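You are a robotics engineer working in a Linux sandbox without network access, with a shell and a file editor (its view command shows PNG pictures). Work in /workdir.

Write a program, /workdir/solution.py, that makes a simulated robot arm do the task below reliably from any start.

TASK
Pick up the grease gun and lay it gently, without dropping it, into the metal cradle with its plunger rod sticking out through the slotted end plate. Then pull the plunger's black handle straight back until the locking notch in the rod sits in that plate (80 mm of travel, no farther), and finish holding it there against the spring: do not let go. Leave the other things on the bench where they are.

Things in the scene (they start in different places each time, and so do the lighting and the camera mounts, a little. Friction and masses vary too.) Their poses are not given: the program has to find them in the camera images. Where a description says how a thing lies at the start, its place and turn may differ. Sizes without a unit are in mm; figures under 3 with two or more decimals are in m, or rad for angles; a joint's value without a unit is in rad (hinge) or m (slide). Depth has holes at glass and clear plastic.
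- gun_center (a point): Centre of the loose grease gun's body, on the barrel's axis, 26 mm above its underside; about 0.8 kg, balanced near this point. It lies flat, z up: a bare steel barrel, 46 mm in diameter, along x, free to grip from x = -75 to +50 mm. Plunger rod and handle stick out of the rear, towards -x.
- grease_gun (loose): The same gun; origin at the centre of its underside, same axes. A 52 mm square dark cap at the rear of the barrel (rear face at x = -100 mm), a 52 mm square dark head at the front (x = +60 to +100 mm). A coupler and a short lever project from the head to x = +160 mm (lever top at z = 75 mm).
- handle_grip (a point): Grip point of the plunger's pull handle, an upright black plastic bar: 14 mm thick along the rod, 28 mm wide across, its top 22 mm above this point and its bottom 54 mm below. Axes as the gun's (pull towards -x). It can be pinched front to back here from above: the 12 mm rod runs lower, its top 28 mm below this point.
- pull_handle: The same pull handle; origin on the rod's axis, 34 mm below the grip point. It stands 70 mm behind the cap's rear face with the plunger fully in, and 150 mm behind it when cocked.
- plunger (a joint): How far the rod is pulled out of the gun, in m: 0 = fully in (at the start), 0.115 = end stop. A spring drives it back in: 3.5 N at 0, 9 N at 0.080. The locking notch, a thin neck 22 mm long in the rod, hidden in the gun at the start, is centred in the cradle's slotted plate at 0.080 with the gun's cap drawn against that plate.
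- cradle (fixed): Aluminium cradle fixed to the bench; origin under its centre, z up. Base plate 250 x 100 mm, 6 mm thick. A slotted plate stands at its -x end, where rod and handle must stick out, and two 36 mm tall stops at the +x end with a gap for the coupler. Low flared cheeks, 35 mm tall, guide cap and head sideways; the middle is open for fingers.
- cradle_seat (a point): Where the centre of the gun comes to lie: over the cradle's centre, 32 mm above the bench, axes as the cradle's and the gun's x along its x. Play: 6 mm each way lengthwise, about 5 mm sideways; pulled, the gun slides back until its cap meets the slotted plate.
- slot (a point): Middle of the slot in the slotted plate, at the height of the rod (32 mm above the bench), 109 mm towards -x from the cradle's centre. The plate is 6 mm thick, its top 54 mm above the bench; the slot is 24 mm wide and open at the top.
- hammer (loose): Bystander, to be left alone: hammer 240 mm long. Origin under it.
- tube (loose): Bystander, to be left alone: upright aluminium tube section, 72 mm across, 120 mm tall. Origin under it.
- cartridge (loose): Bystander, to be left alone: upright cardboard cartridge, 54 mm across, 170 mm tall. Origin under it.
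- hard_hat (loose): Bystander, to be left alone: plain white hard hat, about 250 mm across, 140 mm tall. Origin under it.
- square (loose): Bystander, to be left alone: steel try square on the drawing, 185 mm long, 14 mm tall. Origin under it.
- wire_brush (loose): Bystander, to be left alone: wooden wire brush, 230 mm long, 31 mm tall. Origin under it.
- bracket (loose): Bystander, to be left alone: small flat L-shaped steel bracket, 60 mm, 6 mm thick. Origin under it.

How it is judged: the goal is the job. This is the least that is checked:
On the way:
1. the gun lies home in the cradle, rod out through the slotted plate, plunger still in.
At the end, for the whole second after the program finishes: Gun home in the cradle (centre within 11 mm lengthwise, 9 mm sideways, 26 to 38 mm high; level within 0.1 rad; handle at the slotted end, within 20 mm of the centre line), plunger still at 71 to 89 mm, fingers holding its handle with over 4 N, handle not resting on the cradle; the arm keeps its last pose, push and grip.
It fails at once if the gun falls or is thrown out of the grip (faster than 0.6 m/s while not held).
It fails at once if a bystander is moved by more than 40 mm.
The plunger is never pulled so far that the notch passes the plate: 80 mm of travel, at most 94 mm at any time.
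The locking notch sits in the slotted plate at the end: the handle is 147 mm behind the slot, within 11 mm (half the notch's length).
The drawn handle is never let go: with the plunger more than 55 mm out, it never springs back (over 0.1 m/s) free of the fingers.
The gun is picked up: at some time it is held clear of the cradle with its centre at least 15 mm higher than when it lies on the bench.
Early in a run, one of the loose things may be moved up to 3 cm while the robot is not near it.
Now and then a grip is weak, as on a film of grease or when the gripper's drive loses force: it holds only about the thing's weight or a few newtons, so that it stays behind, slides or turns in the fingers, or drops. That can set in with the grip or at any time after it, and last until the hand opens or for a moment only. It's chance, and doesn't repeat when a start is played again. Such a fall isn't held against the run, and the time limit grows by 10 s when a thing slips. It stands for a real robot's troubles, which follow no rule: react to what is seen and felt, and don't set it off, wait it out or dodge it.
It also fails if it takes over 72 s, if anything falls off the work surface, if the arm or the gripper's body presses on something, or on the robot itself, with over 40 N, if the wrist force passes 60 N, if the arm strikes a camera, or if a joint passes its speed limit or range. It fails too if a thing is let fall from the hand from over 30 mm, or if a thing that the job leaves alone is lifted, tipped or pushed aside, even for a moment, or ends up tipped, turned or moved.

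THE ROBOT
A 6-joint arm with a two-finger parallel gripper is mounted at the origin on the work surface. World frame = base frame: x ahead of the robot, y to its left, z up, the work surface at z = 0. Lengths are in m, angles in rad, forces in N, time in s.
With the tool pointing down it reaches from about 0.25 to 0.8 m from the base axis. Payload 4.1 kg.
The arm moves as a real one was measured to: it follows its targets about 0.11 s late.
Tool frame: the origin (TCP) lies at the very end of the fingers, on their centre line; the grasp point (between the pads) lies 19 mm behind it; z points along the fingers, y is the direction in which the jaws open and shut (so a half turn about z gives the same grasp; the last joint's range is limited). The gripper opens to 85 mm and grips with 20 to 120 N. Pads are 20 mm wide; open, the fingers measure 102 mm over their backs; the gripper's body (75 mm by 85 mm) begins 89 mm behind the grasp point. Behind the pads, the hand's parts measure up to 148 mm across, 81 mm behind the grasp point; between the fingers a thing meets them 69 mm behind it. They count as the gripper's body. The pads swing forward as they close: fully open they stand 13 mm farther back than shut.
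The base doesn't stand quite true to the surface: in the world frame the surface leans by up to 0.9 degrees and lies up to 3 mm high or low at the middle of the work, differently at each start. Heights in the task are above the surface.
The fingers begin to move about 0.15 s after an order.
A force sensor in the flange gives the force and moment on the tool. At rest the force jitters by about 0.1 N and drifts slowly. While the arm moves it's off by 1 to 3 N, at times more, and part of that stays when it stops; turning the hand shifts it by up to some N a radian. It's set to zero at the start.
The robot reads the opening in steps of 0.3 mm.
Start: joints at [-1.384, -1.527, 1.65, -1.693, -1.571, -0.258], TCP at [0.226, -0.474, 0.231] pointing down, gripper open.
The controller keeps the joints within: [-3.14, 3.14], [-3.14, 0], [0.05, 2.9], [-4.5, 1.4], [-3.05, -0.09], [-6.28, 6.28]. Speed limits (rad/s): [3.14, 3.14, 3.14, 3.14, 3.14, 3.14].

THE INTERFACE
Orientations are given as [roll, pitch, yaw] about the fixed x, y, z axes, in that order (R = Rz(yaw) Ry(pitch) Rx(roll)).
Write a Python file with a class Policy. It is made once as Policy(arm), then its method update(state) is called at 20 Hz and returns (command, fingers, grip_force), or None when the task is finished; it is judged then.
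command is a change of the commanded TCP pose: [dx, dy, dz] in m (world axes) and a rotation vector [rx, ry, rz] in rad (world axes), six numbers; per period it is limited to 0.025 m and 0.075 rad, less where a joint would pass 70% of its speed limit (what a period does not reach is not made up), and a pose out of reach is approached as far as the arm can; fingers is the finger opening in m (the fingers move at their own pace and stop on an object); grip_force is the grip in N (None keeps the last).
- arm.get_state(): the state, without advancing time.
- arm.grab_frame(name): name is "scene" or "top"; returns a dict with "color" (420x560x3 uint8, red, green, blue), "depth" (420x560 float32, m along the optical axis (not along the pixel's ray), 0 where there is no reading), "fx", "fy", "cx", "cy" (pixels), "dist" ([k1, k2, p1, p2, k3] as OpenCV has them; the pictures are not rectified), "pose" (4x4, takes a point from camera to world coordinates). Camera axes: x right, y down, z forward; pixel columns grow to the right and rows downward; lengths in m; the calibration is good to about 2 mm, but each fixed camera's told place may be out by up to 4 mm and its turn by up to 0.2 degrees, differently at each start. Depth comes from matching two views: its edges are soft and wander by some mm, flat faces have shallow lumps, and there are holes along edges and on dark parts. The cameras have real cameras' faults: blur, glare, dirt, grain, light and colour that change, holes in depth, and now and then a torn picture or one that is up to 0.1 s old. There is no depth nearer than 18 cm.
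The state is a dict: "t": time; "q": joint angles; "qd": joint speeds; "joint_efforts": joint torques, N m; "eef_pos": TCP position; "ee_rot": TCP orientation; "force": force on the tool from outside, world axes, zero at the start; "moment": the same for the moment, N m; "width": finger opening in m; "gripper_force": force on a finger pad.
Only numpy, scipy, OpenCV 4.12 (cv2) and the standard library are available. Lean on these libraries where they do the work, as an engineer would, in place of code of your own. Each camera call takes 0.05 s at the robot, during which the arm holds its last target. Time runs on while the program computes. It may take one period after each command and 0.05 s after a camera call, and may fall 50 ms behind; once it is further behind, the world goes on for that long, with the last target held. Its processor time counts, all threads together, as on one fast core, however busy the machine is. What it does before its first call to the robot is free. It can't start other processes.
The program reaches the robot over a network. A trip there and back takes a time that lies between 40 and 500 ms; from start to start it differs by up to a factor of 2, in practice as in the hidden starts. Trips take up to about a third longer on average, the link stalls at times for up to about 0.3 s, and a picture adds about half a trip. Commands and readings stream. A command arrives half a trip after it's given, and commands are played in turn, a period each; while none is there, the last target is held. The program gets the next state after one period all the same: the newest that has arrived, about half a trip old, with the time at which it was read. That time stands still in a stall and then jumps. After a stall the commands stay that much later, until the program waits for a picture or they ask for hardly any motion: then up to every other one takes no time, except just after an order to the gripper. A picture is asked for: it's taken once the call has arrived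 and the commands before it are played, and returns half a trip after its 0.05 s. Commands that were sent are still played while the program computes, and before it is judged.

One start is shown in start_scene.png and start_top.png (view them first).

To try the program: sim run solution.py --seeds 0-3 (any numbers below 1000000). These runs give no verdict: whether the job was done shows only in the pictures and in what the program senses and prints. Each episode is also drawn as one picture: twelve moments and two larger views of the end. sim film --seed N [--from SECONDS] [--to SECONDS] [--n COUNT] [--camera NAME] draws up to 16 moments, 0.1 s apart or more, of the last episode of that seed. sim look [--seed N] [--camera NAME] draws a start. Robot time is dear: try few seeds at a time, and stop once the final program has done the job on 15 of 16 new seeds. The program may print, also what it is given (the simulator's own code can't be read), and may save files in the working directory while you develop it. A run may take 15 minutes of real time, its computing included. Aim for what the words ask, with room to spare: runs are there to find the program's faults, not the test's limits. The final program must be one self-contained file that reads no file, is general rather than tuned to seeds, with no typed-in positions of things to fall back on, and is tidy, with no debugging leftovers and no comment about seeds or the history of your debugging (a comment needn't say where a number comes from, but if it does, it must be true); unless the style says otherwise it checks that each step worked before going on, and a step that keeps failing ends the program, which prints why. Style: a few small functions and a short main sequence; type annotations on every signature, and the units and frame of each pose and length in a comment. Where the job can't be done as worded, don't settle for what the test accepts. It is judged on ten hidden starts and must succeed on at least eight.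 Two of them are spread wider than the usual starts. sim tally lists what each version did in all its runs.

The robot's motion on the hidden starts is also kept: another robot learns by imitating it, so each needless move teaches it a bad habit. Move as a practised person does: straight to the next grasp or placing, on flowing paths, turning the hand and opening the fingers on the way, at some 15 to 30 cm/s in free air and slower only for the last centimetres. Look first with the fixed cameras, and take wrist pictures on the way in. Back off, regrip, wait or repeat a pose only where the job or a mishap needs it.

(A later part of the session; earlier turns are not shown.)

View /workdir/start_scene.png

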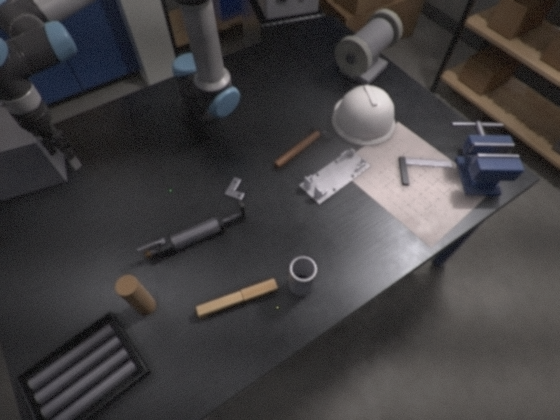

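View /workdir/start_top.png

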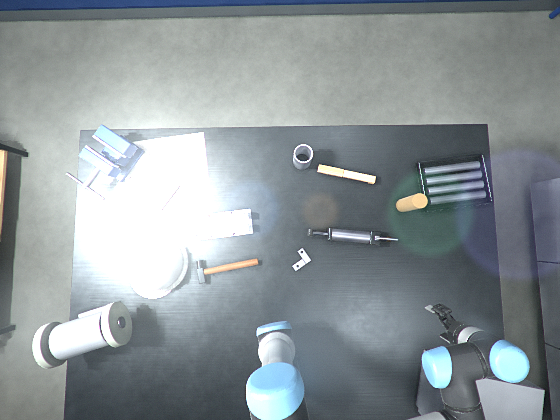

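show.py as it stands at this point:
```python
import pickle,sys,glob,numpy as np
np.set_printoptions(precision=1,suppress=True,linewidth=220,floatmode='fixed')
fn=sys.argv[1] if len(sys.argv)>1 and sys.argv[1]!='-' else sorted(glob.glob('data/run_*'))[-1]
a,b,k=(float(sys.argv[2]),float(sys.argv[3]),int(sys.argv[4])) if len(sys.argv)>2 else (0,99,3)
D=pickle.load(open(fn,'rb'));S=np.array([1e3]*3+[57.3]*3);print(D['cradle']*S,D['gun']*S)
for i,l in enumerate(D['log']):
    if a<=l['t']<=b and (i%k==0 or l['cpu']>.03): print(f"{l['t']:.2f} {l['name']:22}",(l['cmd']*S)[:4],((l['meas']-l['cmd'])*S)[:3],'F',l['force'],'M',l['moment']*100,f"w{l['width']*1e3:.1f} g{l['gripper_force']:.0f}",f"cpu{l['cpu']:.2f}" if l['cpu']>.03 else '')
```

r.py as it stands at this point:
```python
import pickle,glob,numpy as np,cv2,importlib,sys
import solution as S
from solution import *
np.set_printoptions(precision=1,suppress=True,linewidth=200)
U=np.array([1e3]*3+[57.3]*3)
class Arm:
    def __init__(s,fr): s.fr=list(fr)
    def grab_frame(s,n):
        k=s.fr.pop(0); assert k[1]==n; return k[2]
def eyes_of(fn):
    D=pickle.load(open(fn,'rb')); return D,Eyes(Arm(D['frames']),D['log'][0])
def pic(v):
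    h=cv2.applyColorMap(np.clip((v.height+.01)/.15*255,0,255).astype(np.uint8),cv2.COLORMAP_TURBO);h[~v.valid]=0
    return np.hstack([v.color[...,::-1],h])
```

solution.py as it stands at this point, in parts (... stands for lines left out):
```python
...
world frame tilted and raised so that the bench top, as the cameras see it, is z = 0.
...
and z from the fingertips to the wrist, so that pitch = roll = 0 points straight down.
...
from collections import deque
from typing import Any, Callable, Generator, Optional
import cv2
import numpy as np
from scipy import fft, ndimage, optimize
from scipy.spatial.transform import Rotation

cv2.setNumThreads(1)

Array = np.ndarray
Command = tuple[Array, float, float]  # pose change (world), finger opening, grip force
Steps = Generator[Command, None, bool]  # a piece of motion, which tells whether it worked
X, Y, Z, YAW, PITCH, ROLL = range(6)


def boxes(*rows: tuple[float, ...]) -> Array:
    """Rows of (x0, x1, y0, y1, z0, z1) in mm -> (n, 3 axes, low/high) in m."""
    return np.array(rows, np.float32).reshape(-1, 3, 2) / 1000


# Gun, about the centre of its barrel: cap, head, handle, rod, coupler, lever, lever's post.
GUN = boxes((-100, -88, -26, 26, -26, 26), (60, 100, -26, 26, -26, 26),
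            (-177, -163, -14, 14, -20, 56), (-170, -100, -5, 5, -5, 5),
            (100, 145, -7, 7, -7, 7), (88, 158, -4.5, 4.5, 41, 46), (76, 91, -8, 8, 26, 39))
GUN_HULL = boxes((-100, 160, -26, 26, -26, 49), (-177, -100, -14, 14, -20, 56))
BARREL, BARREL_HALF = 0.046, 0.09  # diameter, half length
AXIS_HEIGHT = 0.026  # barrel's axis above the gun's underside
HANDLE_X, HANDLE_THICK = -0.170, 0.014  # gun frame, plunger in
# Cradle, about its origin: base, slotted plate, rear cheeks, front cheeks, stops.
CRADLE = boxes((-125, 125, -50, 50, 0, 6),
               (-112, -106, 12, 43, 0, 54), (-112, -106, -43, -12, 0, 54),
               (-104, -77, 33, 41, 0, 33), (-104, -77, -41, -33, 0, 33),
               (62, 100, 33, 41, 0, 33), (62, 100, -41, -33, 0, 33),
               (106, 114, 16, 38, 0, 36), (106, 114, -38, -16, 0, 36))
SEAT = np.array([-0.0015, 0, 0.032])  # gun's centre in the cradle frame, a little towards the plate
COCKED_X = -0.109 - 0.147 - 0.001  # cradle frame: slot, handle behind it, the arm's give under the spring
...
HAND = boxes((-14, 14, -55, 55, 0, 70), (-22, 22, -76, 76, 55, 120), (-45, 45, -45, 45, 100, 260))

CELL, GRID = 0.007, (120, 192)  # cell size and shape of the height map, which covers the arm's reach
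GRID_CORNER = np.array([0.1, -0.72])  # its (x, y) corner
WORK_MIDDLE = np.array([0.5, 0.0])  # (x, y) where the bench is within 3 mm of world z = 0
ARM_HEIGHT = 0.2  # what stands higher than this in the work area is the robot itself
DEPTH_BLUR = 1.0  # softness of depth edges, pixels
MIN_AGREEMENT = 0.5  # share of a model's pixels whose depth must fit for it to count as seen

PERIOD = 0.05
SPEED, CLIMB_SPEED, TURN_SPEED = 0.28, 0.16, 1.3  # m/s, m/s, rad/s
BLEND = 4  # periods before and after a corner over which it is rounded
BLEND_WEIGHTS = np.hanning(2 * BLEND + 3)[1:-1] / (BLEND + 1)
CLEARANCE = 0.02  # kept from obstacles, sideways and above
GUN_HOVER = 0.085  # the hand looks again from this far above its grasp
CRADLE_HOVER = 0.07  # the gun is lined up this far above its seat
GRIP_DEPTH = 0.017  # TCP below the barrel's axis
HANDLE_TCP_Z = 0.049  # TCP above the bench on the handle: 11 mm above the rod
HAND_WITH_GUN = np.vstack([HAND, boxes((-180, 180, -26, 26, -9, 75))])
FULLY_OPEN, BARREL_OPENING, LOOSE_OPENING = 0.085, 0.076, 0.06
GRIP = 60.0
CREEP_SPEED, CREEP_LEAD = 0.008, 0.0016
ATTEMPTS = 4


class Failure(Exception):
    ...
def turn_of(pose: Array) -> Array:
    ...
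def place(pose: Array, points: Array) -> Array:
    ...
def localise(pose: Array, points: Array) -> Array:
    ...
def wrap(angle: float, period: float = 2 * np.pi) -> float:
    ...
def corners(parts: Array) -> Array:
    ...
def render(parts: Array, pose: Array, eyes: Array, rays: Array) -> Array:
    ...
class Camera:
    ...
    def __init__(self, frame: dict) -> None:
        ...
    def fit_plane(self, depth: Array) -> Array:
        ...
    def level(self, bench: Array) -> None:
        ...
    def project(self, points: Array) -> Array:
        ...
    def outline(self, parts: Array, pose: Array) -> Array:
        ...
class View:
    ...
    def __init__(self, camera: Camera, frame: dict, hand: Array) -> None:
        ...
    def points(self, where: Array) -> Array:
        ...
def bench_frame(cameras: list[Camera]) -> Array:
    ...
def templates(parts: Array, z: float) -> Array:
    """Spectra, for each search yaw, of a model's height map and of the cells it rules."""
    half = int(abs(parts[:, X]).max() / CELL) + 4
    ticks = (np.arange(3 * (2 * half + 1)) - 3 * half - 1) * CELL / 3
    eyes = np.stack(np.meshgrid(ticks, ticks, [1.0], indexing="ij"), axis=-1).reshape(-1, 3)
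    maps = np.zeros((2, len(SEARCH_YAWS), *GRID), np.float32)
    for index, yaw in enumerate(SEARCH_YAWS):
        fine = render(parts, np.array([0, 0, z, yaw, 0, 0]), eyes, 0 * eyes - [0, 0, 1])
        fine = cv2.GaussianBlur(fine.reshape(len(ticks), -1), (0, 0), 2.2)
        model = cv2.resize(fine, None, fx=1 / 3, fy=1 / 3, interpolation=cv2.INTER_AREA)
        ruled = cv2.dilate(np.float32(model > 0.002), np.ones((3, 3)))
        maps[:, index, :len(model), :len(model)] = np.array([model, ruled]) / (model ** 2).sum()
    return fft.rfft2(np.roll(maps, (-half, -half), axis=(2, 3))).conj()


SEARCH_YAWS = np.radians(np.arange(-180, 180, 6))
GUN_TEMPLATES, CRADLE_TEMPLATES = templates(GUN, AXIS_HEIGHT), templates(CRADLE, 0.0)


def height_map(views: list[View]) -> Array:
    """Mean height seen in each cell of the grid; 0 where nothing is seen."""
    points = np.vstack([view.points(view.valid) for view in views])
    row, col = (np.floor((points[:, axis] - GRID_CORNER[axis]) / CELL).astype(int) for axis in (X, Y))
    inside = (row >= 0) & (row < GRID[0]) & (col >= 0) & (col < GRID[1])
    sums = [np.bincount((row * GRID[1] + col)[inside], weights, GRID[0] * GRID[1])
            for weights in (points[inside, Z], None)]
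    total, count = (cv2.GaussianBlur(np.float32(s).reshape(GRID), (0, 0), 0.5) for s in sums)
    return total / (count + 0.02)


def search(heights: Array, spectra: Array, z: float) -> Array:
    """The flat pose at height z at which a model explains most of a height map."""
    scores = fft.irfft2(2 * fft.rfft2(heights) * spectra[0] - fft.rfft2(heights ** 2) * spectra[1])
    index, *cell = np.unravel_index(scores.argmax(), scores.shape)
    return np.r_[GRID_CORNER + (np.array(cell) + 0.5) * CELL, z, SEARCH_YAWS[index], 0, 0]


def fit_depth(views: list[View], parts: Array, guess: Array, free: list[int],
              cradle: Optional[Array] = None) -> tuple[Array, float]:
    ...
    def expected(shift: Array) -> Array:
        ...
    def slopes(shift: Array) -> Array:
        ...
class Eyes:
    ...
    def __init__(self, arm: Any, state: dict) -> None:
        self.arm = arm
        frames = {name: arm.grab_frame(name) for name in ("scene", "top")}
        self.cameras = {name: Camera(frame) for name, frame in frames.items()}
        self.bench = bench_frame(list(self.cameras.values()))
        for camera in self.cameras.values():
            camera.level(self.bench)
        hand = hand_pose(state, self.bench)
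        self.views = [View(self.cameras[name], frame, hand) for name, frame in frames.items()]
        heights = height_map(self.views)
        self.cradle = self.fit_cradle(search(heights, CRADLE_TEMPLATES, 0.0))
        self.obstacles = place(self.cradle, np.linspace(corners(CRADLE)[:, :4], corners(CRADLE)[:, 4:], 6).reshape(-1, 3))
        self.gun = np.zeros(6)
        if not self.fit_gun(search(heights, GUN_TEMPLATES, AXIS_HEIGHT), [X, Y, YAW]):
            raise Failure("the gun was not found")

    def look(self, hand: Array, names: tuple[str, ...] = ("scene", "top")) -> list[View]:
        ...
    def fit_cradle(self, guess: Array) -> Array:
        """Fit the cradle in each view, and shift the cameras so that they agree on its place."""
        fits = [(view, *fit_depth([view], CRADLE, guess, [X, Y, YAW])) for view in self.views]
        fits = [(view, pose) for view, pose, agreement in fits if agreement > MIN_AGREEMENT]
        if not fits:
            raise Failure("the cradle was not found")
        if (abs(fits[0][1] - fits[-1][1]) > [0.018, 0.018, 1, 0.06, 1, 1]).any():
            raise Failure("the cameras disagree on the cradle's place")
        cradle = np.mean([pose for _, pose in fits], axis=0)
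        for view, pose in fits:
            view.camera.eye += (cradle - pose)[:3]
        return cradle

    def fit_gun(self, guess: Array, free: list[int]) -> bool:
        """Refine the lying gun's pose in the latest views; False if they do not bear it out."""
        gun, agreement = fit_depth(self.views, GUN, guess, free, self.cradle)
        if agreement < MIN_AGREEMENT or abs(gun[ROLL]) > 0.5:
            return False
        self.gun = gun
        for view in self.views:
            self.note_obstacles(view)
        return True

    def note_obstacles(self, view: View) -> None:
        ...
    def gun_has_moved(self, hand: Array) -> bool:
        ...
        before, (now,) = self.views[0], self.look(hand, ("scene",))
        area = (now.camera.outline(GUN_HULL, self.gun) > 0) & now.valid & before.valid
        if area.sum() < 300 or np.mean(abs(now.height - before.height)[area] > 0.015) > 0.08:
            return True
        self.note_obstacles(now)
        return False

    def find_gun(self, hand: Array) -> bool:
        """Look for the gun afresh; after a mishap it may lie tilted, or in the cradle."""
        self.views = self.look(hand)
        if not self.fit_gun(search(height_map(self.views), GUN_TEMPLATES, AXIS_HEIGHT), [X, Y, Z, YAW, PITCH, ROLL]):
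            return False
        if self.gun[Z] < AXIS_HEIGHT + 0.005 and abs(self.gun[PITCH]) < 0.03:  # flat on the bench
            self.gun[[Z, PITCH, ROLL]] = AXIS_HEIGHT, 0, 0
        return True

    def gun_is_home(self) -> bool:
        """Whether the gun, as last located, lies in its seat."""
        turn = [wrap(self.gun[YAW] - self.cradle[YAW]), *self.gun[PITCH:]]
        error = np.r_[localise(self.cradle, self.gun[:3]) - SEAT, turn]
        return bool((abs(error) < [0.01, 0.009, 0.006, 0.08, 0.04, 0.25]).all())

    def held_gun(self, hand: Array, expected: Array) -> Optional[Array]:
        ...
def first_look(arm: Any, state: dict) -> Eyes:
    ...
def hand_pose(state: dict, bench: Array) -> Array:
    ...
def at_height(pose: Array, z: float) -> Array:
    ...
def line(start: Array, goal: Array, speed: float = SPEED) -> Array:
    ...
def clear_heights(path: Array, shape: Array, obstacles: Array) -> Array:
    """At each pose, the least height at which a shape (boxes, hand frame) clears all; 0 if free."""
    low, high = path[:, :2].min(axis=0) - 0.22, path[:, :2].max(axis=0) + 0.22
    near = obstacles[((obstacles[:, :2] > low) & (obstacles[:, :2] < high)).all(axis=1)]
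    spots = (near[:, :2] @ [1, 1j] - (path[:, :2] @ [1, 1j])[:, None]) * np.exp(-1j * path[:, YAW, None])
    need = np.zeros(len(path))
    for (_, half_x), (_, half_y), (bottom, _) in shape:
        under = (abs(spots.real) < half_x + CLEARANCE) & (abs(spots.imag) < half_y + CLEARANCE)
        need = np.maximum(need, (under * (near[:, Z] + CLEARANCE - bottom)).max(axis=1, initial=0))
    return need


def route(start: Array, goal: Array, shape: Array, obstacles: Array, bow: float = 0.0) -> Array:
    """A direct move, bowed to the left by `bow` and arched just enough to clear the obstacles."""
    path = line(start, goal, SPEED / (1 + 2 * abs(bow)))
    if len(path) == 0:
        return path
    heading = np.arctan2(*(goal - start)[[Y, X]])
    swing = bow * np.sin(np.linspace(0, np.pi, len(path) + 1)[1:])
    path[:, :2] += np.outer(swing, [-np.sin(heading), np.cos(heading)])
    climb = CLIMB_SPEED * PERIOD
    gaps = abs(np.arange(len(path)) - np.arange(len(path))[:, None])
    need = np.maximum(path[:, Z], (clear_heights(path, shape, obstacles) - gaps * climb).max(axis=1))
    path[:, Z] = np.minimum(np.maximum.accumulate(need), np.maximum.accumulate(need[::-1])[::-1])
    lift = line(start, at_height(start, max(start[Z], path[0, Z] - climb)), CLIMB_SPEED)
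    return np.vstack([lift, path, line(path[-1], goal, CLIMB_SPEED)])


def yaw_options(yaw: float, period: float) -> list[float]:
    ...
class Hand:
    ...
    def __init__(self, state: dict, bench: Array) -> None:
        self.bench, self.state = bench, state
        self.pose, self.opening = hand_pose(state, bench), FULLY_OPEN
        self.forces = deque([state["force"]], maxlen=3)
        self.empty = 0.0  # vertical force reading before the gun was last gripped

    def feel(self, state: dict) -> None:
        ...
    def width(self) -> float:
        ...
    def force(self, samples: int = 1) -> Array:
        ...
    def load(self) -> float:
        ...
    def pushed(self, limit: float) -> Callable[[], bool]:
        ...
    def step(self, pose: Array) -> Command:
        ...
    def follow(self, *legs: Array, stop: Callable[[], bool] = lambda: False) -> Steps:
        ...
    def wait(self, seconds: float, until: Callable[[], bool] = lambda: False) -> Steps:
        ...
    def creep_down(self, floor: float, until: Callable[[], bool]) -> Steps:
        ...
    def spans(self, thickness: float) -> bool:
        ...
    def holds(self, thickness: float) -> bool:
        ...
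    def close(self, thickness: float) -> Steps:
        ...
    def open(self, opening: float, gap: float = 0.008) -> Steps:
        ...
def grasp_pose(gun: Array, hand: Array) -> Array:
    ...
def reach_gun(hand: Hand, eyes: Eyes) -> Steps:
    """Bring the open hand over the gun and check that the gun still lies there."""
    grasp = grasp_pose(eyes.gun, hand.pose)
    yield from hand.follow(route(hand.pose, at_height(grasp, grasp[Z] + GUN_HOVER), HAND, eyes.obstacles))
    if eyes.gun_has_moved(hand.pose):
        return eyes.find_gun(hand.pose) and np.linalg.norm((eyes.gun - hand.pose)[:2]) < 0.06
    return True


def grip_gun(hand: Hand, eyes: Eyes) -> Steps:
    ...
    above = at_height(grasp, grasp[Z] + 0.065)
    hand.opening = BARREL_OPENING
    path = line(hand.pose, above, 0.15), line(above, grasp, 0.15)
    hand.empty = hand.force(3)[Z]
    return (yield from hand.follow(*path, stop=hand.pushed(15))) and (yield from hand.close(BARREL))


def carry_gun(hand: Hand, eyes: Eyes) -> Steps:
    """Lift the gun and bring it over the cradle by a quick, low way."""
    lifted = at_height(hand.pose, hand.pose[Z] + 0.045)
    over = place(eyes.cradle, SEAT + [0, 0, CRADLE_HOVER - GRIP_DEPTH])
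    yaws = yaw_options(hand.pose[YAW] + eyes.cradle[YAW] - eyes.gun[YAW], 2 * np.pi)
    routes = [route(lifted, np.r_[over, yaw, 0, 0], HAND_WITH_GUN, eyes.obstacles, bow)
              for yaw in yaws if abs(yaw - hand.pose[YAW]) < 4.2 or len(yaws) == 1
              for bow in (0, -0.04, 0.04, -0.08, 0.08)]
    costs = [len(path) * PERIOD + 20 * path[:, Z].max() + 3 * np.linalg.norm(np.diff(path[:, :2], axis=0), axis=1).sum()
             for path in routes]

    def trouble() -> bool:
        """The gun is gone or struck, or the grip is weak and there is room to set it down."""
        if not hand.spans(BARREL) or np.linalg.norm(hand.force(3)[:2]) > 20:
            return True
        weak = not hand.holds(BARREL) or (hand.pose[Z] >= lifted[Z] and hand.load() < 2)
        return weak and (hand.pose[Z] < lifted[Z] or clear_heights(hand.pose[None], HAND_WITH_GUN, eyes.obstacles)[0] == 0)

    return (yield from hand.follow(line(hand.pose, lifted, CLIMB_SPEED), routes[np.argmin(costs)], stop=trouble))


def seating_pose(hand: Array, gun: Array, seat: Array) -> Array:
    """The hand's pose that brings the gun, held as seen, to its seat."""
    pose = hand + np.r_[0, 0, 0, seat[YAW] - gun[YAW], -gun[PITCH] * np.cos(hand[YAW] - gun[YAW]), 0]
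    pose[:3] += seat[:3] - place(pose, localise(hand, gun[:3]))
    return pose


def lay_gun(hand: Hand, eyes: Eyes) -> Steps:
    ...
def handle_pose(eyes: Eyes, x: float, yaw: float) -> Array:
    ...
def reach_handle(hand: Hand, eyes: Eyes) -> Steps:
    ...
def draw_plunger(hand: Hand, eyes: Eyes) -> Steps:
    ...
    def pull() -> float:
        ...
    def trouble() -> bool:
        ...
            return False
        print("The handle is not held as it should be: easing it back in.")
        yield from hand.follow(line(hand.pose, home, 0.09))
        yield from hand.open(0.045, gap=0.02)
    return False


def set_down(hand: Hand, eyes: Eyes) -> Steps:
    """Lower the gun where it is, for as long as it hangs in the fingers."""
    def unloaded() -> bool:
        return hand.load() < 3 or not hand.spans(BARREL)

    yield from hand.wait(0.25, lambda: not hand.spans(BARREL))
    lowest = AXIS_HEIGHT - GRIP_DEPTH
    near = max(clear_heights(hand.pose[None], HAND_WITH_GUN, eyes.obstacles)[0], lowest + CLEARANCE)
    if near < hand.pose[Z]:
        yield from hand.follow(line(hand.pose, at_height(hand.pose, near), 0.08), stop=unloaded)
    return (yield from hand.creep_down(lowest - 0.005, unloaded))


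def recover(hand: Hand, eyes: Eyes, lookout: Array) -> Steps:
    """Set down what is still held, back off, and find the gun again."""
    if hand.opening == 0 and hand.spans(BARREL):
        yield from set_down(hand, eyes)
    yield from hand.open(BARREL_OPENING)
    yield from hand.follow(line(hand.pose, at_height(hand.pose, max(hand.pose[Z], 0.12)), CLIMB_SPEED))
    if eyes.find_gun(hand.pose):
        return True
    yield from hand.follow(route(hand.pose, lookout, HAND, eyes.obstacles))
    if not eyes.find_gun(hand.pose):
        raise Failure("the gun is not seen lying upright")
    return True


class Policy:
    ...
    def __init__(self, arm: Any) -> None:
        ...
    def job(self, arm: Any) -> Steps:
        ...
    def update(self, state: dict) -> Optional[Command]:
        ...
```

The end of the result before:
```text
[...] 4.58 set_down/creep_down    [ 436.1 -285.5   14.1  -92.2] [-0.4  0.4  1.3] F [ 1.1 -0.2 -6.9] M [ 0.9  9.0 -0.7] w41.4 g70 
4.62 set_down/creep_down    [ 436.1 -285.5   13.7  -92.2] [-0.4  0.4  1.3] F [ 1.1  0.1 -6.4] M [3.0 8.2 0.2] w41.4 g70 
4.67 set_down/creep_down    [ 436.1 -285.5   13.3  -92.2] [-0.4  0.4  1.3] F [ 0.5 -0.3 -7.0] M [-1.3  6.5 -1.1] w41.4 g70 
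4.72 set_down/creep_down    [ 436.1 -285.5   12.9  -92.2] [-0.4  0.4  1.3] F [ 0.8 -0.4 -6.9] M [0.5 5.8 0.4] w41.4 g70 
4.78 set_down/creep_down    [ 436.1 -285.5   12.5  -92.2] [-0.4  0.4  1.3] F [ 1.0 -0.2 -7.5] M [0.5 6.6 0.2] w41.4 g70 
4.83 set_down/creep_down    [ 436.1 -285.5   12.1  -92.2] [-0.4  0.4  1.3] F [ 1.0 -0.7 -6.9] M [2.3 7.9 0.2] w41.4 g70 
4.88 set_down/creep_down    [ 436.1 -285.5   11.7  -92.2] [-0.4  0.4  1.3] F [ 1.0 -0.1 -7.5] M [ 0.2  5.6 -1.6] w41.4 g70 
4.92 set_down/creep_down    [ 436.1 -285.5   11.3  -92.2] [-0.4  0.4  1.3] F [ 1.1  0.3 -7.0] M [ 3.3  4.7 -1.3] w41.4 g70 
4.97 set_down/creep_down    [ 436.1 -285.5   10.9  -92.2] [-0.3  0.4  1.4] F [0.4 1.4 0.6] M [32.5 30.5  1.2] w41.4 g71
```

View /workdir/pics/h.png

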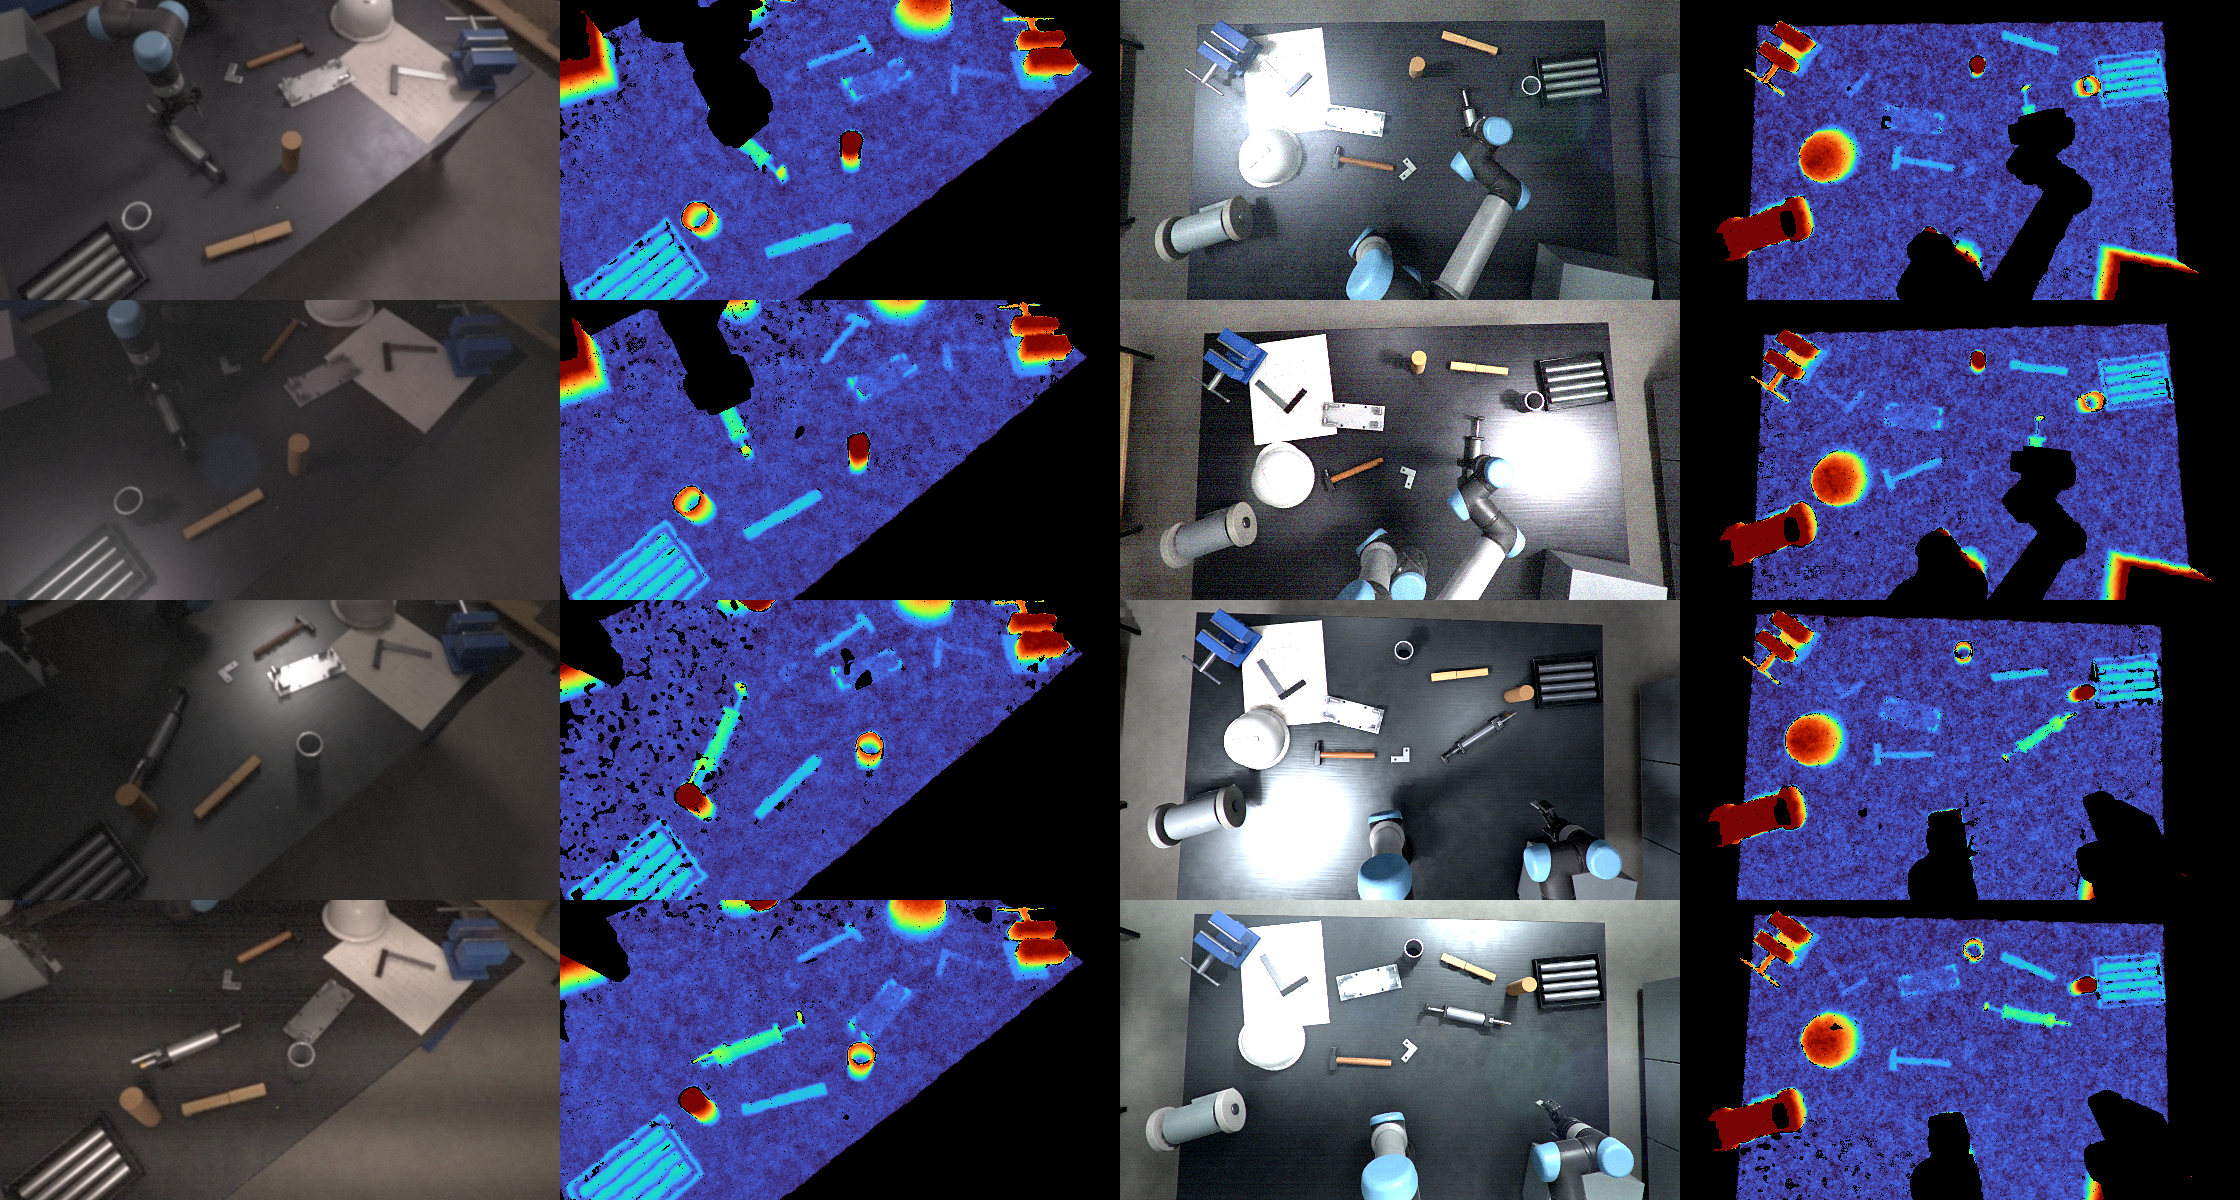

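```bash
cd /workdir; python - <<'E'
def rep(a,b):
    global s
    assert s.count(a)==1,a
    s=s.replace(a,b)
s=open('part1.py').read()
rep('"""Spectra, for each search yaw, of a model\'s height map and of the cells it rules."""','"""Spectra, for each search yaw, of a model\'s height map, its square and the cells it rules."""')
rep("np.zeros((2, len(SEARCH","np.zeros((3, len(SEARCH")
rep("np.array([model, ruled]) / (model ** 2).sum()","model, model ** 2, ruled")
rep(s[s.index('def height_map'):s.index('    points = np.vstack([view.points(view.valid)')],'''def height_map(views: list[View]) -> tuple[Array, Array]:
    """The mean height seen in each cell of the grid, and how well each is seen (0 to 1)."""
''')
rep("return total / (count + 0.02)","return total / (count + 0.02), np.minimum(count, 1)")
rep(s[s.index('def search'):s.index('    index, *cell')],'''def search(grid: tuple[Array, Array], spectra: Array, z: float, around: Array, radius: float) -> Array:
    """The flat pose at height z, within a radius of a place, that best explains a height map.

    A cell scores seen * model - (seen - model)^2; hidden cells count neither way.
    """
    seen, weight = grid
    terms = fft.rfft2(np.array([3 * weight * seen, -weight, -weight * seen ** 2]))
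    scores = fft.irfft2(sum(term * spectrum for term, spectrum in zip(terms, spectra)))
    places = GRID_CORNER + (np.moveaxis(np.indices(GRID), 0, -1) + 0.5) * CELL
    scores[:, np.linalg.norm(places - around[:2], axis=2) > radius] = -np.inf
''')
rep("    index, *cell = np.unravel_index(scores.argmax(), scores.shape)\n    return np.r_[GRID_CORNER + (np.array(cell) + 0.5) * CELL, z,","    index, row, col = np.unravel_index(scores.argmax(), scores.shape)\n    return np.r_[places[row, col], z,")
rep("MIN_AGREEMENT = 0.5  # share of a model's pixels whose depth must fit for it to count as seen","MIN_AGREEMENT = 0.5  # share of a model's pixels whose depth must fit for it to count as seen\nGRASP_AGREEMENT = 0.7  # the same for a gun that the hand is to go down on")
rep("HAND_WITH_GUN = np.vstack([HAND, boxes((-180, 180, -26, 26, -9, 75))])\n","")
rep("GUN_HULL = boxes((-100, 160, -26, 26, -26, 49), (-177, -100, -14, 14, -20, 56))","GUN_HULL = boxes((-100, 100, -26, 26, -26, 49), (100, 160, -10, 10, -10, 49), (-177, -100, -14, 14, -20, 56))")
open('part1.py','w').write(s)

s=open('part2.py').read()
rep("heights = height_map(self.views)","grid = height_map(self.views)")
rep("search(heights, CRADLE_TEMPLATES, 0.0)","search(grid, CRADLE_TEMPLATES, 0.0, hand, np.inf)")
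rep("search(heights, GUN_TEMPLATES, AXIS_HEIGHT), [X, Y, YAW]","search(grid, GUN_TEMPLATES, AXIS_HEIGHT, hand, np.inf), FLAT")
rep("guess, [X, Y, YAW]))","guess, FLAT))")
rep("if agreement < MIN_AGREEMENT or abs(gun[ROLL]) > 0.5:\n            return False\n","""if agreement < GRASP_AGREEMENT or abs(gun[ROLL]) > 0.5 or gun[Z] < AXIS_HEIGHT - 0.008:
            return False
        if gun[Z] < AXIS_HEIGHT + 0.005 and abs(gun[PITCH]) < 0.03 and abs(localise(self.cradle, gun[:3])[:2]).max() > 0.05:
            gun[[Z, PITCH, ROLL]] = AXIS_HEIGHT, 0, 0  # flat on the bench
""")
rep(s[s.index('    def find_gun'):s.index('    def gun_is_home')],'''    def find_gun(self, hand: Array, radius: float, free: list[int]) -> bool:
        """Look for the gun afresh, within a radius of the hand."""
        self.views = self.look(hand)
        return self.fit_gun(search(height_map(self.views), GUN_TEMPLATES, AXIS_HEIGHT, hand, radius), free)

''')
rep("""    if eyes.gun_has_moved(hand.pose):
        return eyes.find_gun(hand.pose) and np.linalg.norm((eyes.gun - hand.pose)[:2]) < 0.06
    return True
""","""    return not eyes.gun_has_moved(hand.pose) or eyes.find_gun(hand.pose, 0.045, FLAT)
""")
rep("    if eyes.find_gun(hand.pose):","    if eyes.find_gun(hand.pose, 0.2, ANY_WAY):")
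rep("    if not eyes.find_gun(hand.pose):","    if not eyes.find_gun(hand.pose, np.inf, ANY_WAY):")
rep('''    for (_, half_x), (_, half_y), (bottom, _) in shape:
        under = (abs(spots.real) < half_x + CLEARANCE) & (abs(spots.imag) < half_y + CLEARANCE)
''','''    for (back, front), (_, side), (bottom, _) in shape:
        under = (spots.real > back - CLEARANCE) & (spots.real < front + CLEARANCE) & (abs(spots.imag) < side + CLEARANCE)
''')
rep(s[s.index('def route('):s.index('    climb = CLIMB')],'''def route(start: Array, goal: Array, shape: Array, obstacles: Array, bow: complex = 0j) -> Array:
    """A direct move, arched just enough for a shape (boxes, hand frame) to clear the obstacles.

    The bow shifts its middle ahead (real part) and to the left, as shares of its length.
    """
    path = line(start, goal, SPEED / abs(1 + np.pi * complex(abs(bow.real), bow.imag)))
    if len(path) == 0:
        return path
    swing = bow * ((goal - start)[:2] @ [1, 1j]) * np.sin(np.linspace(0, np.pi, len(path) + 1)[1:])
    path[:, :2] += np.c_[swing.real, swing.imag]
''')
rep(s[s.index('def carry_gun'):s.index('def seating_pose')],'''def plan_carry(start: Array, shape: Array, eyes: Eyes) -> Array:
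    """The way to above the seat that is best for being quick, short and low."""
    over = place(eyes.cradle, SEAT + [0, 0, CRADLE_HOVER - GRIP_DEPTH])
    yaws = yaw_options(start[YAW] + eyes.cradle[YAW] - eyes.gun[YAW], 2 * np.pi)
    least_turn = min(abs(yaw - start[YAW]) for yaw in yaws)
    best, best_cost = np.zeros((0, 6)), np.inf
    for bow in BOWS:
        for yaw in (yaw for yaw in yaws if abs(yaw - start[YAW]) < least_turn + 1.5):
            path = route(start, np.r_[over, yaw, 0, 0], shape, eyes.obstacles, bow)
            cost = len(path) * PERIOD + 20 * path[:, Z].max() + 2 * abs(bow)
            if cost < best_cost:
                best, best_cost = path, cost
        if best[:, Z].max() < over[Z] + 0.015:
            break
    print('route', bow, len(best), round(best[:,Z].max()*1e3))  # DEV
    return best


def set_down(hand: Hand, eyes: Eyes) -> Steps:
    """Lower the gun where it is, for as long as it hangs in the fingers."""
    def unloaded() -> bool:
        return hand.load() < 3 or not hand.spans(BARREL)

    yield from hand.wait(0.25, lambda: not hand.spans(BARREL))
    lowest = AXIS_HEIGHT - GRIP_DEPTH
    near = max(clear_heights(hand.pose[None], hand.shape, eyes.obstacles)[0], lowest + CLEARANCE)
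    if near < hand.pose[Z]:
        yield from hand.follow(line(hand.pose, at_height(hand.pose, near), 0.08), stop=unloaded)
    return (yield from hand.creep_down(lowest - 0.005, unloaded))


def carry_gun(hand: Hand, eyes: Eyes) -> Steps:
    """Lift the gun and bring it over the cradle; if the grip fails in the lift, grip anew."""
    grasp, lifted = hand.pose, at_height(hand.pose, hand.pose[Z] + 0.045)
    hull = localise(grasp, place(eyes.gun, corners(GUN_HULL)))
    hand.shape = np.vstack([HAND, np.stack([hull.min(axis=1), hull.max(axis=1)], axis=-1)])
    path = line(grasp, lifted, CLIMB_SPEED), plan_carry(lifted, hand.shape, eyes)

    def lifting() -> bool:
        return np.linalg.norm((hand.pose - grasp)[:2]) < 0.003

    def trouble() -> bool:
        """The gun is gone or struck, or the grip is weak and there is room to set it down."""
        if not hand.spans(BARREL) or np.linalg.norm(hand.force(3)[:2]) > 20:
            return True
        weak = not hand.holds(BARREL) or (hand.pose[Z] >= lifted[Z] and hand.load() < 2)
        return weak and (lifting() or clear_heights(hand.pose[None], hand.shape, eyes.obstacles)[0] == 0)

    if (yield from hand.follow(*path, stop=trouble)):
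        return True
    if not lifting():
        return False
    print("The grip failed in the lift: gripping anew.")
    yield from set_down(hand, eyes)
    yield from hand.open(BARREL_OPENING, gap=0.08)
    return ((yield from hand.follow(line(hand.pose, grasp, 0.06), stop=hand.pushed(15)))
            and (yield from hand.close(BARREL)) and (yield from hand.follow(*path, stop=trouble)))


''')
i=s.rindex('def set_down'); s=s[:i]+s[s.index('def recover'):]
rep("        self.empty = 0.0","        self.shape = HAND  # boxes (hand frame) of the hand and the gun as last gripped\n        self.empty = 0.0")
open('part2.py','w').write(s)
s=open('part1.py').read()
rep("= range(6)\n","= range(6)\nFLAT, ANY_WAY = [X, Y, YAW], [X, Y, Z, YAW, PITCH, ROLL]  # the entries of a pose that a fit may change\n")
rep("GUN_HOVER =","BOWS = (0j, 0.1j, -0.1j, 0.2, -0.2, 0.2j, -0.2j, 0.2 + 0.2j, -0.2 + 0.2j, 0.2 - 0.2j, -0.2 - 0.2j)  # see route\nGUN_HOVER =")
open('part1.py','w').write(s)
E
cat part1.py part2.py > s.py; grep -v '# DEV' s.py > solution.py; sed -i 's/^import solution as S/import s as S/; s/^from solution import/from s import/' r.py
cat > t3.py <<'E'
from r import *
import time
for fn in sorted(glob.glob('data/run_*')):
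    print(fn); D,e=eyes_of(fn); fr=D['frames']; g0=e.gun.copy()
    gr=grasp_pose(e.gun,D['log'][0]['cmd']); hull=localise(gr,place(e.gun,corners(GUN_HULL)))
    t=time.process_time();plan_carry(at_height(gr,.054),np.vstack([HAND,np.stack([hull.min(1),hull.max(1)],-1)]),e);print('   cpu',round(time.process_time()-t,2))
    for i in range(2,len(fr)-1):
        if fr[i][1]=='scene' and fr[i+1][1]=='top' and np.linalg.norm((fr[i][3]-e.cradle)[:2])>.3:
            for rad,free in((.045,FLAT),(.2,ANY_WAY)):
                if rad<.1 and np.linalg.norm((fr[i][3]-g0)[:2])>.02: continue
                e.arm=Arm(fr[i:]);print('    ',i,rad,end=' ');e.find_gun(fr[i][3],rad,free)
E
OMP_NUM_THREADS=1 python t3.py
```

```text
data/run_1799216355904_4285.pkl
fit [ 436.  -339.7   26.   -85.6    0.     0. ] 0.92
route 0j 48 85
   cpu 0.01
data/run_1799216389228_5055.pkl
fit [ 436.  -339.7   26.   -85.6    0.     0. ] 0.92
route 0j 48 85
   cpu 0.01
data/run_1799216539167_5839.pkl
fit [ 467.9 -419.1   26.   -63.9    0.     0. ] 0.88
route 0j 60 85
   cpu 0.01
data/run_1799216539178_5838.pkl
fit [ 419.1 -245.5   26.    43.6    0.     0. ] 0.89
route 0j 29 85
   cpu 0.0
data/run_1799216539283_5843.pkl
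fit [ 478.  -229.9   26.    33.4    0.     0. ] 0.89
route 0j 30 85
   cpu 0.0
data/run_1799216539330_5840.pkl
fit [ 522.4 -221.6   26.   -58.8    0.     0. ] 0.88
route 0j 38 85
   cpu 0.0
     3 0.2 fit [ 532.4 -214.9   26.1  -60.2    0.6   -0.5] 0.91
data/run_1799216594782_6449.pkl
fit [ 488.2 -347.3   26.   -28.1    0.     0. ] 0.9
route 0j 40 85
   cpu 0.0
     3 0.045 fit [ 503.3 -344.7   26.   -28.     0.     0. ] 0.88
     3 0.2 fit [ 503.2 -344.9   24.9  -28.    -0.    -0.5] 0.88
data/run_1799216597210_6453.pkl
fit [ 549.6 -327.    26.   -35.3    0.     0. ] 0.85
route 0.1j 39 85
   cpu 0.01
     3 0.045 fit [ 567.8 -318.7   26.   -35.2    0.     0. ] 0.86
     3 0.2 fit [ 567.  -319.    22.   -34.9   -1.     0.9] 0.89
data/run_1799216791713_11394.pkl
fit [ 570.9 -221.5   26.    -7.     0.     0. ] 0.89
route 0.2j 23 85
   cpu 0.01
data/run_1799216791794_11392.pkl
fit [ 477.4 -328.7   26.   -55.4    0.     0. ] 0.88
route 0j 38 85
   cpu 0.0
data/run_1799216791871_11395.pkl
fit [ 503.7 -256.3   26.  -167.2    0.     0. ] 0.91
route 0j 33 85
   cpu 0.0
     3 0.045 fit [ 497.6 -282.6   26.  -167.4    0.     0. ] 0.9
     3 0.2 fit [ 497.4 -282.5   24.3 -167.5   -0.3   -0.2] 0.9
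     5 0.045 fit [ 498.  -283.4   26.  -167.     0.     0. ] 0.91
     5 0.2 fit [ 497.5 -283.6   25.5 -166.8   -0.7   -1.6] 0.93
     8 0.2 fit [ 497.5 -282.3   24.4 -166.9    0.1    1.1] 0.94
data/run_1799216792003_11393.pkl
fit [ 512.4 -279.3   26.    59.3    0.     0. ] 0.89
route 0j 41 85
   cpu 0.0
data/run_1799216860642_13144.pkl
fit [ 547.5 -270.2   26.  -100.3    0.     0. ] 0.91
route (-0.2-0.2j) 48 140
   cpu 0.07
data/run_1799216865073_13223.pkl
fit [ 464.5 -267.4   26.  -150.7    0.     0. ] 0.85
route 0j 37 85
   cpu 0.0
data/run_1799216869029_13226.pkl
fit [ 397.3 -248.4   26.   172.3    0.     0. ] 0.89
route 0j 36 85
   cpu 0.0
     3 0.045 fit [ 390.8 -264.2   26.   171.8    0.     0. ] 0.91
     3 0.2 fit [ 390.1 -263.5   27.4  171.    -1.2    2.5] 0.93
     5 0.045 fit [ 390.7 -264.2   26.   171.7    0.     0. ] 0.88
     5 0.2 fit [ 389.6 -263.7   28.4  171.3   -1.9    1. ] 0.9
     7 0.2 fit [ 247.2 -257.    -2.2    1.   -20.6   -2.3] 0.51
data/run_1799216907688_14424.pkl
fit [ 436.1 -285.5   26.    87.9    0.     0. ] 0.9
route 0j 33 85
   cpu 0.0
     3 0.045 fit [ 435.7 -285.5   26.    88.     0.     0. ] 0.92
     3 0.2 fit [ 435.2 -285.7   25.3   88.     0.2    0.8] 0.93
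```

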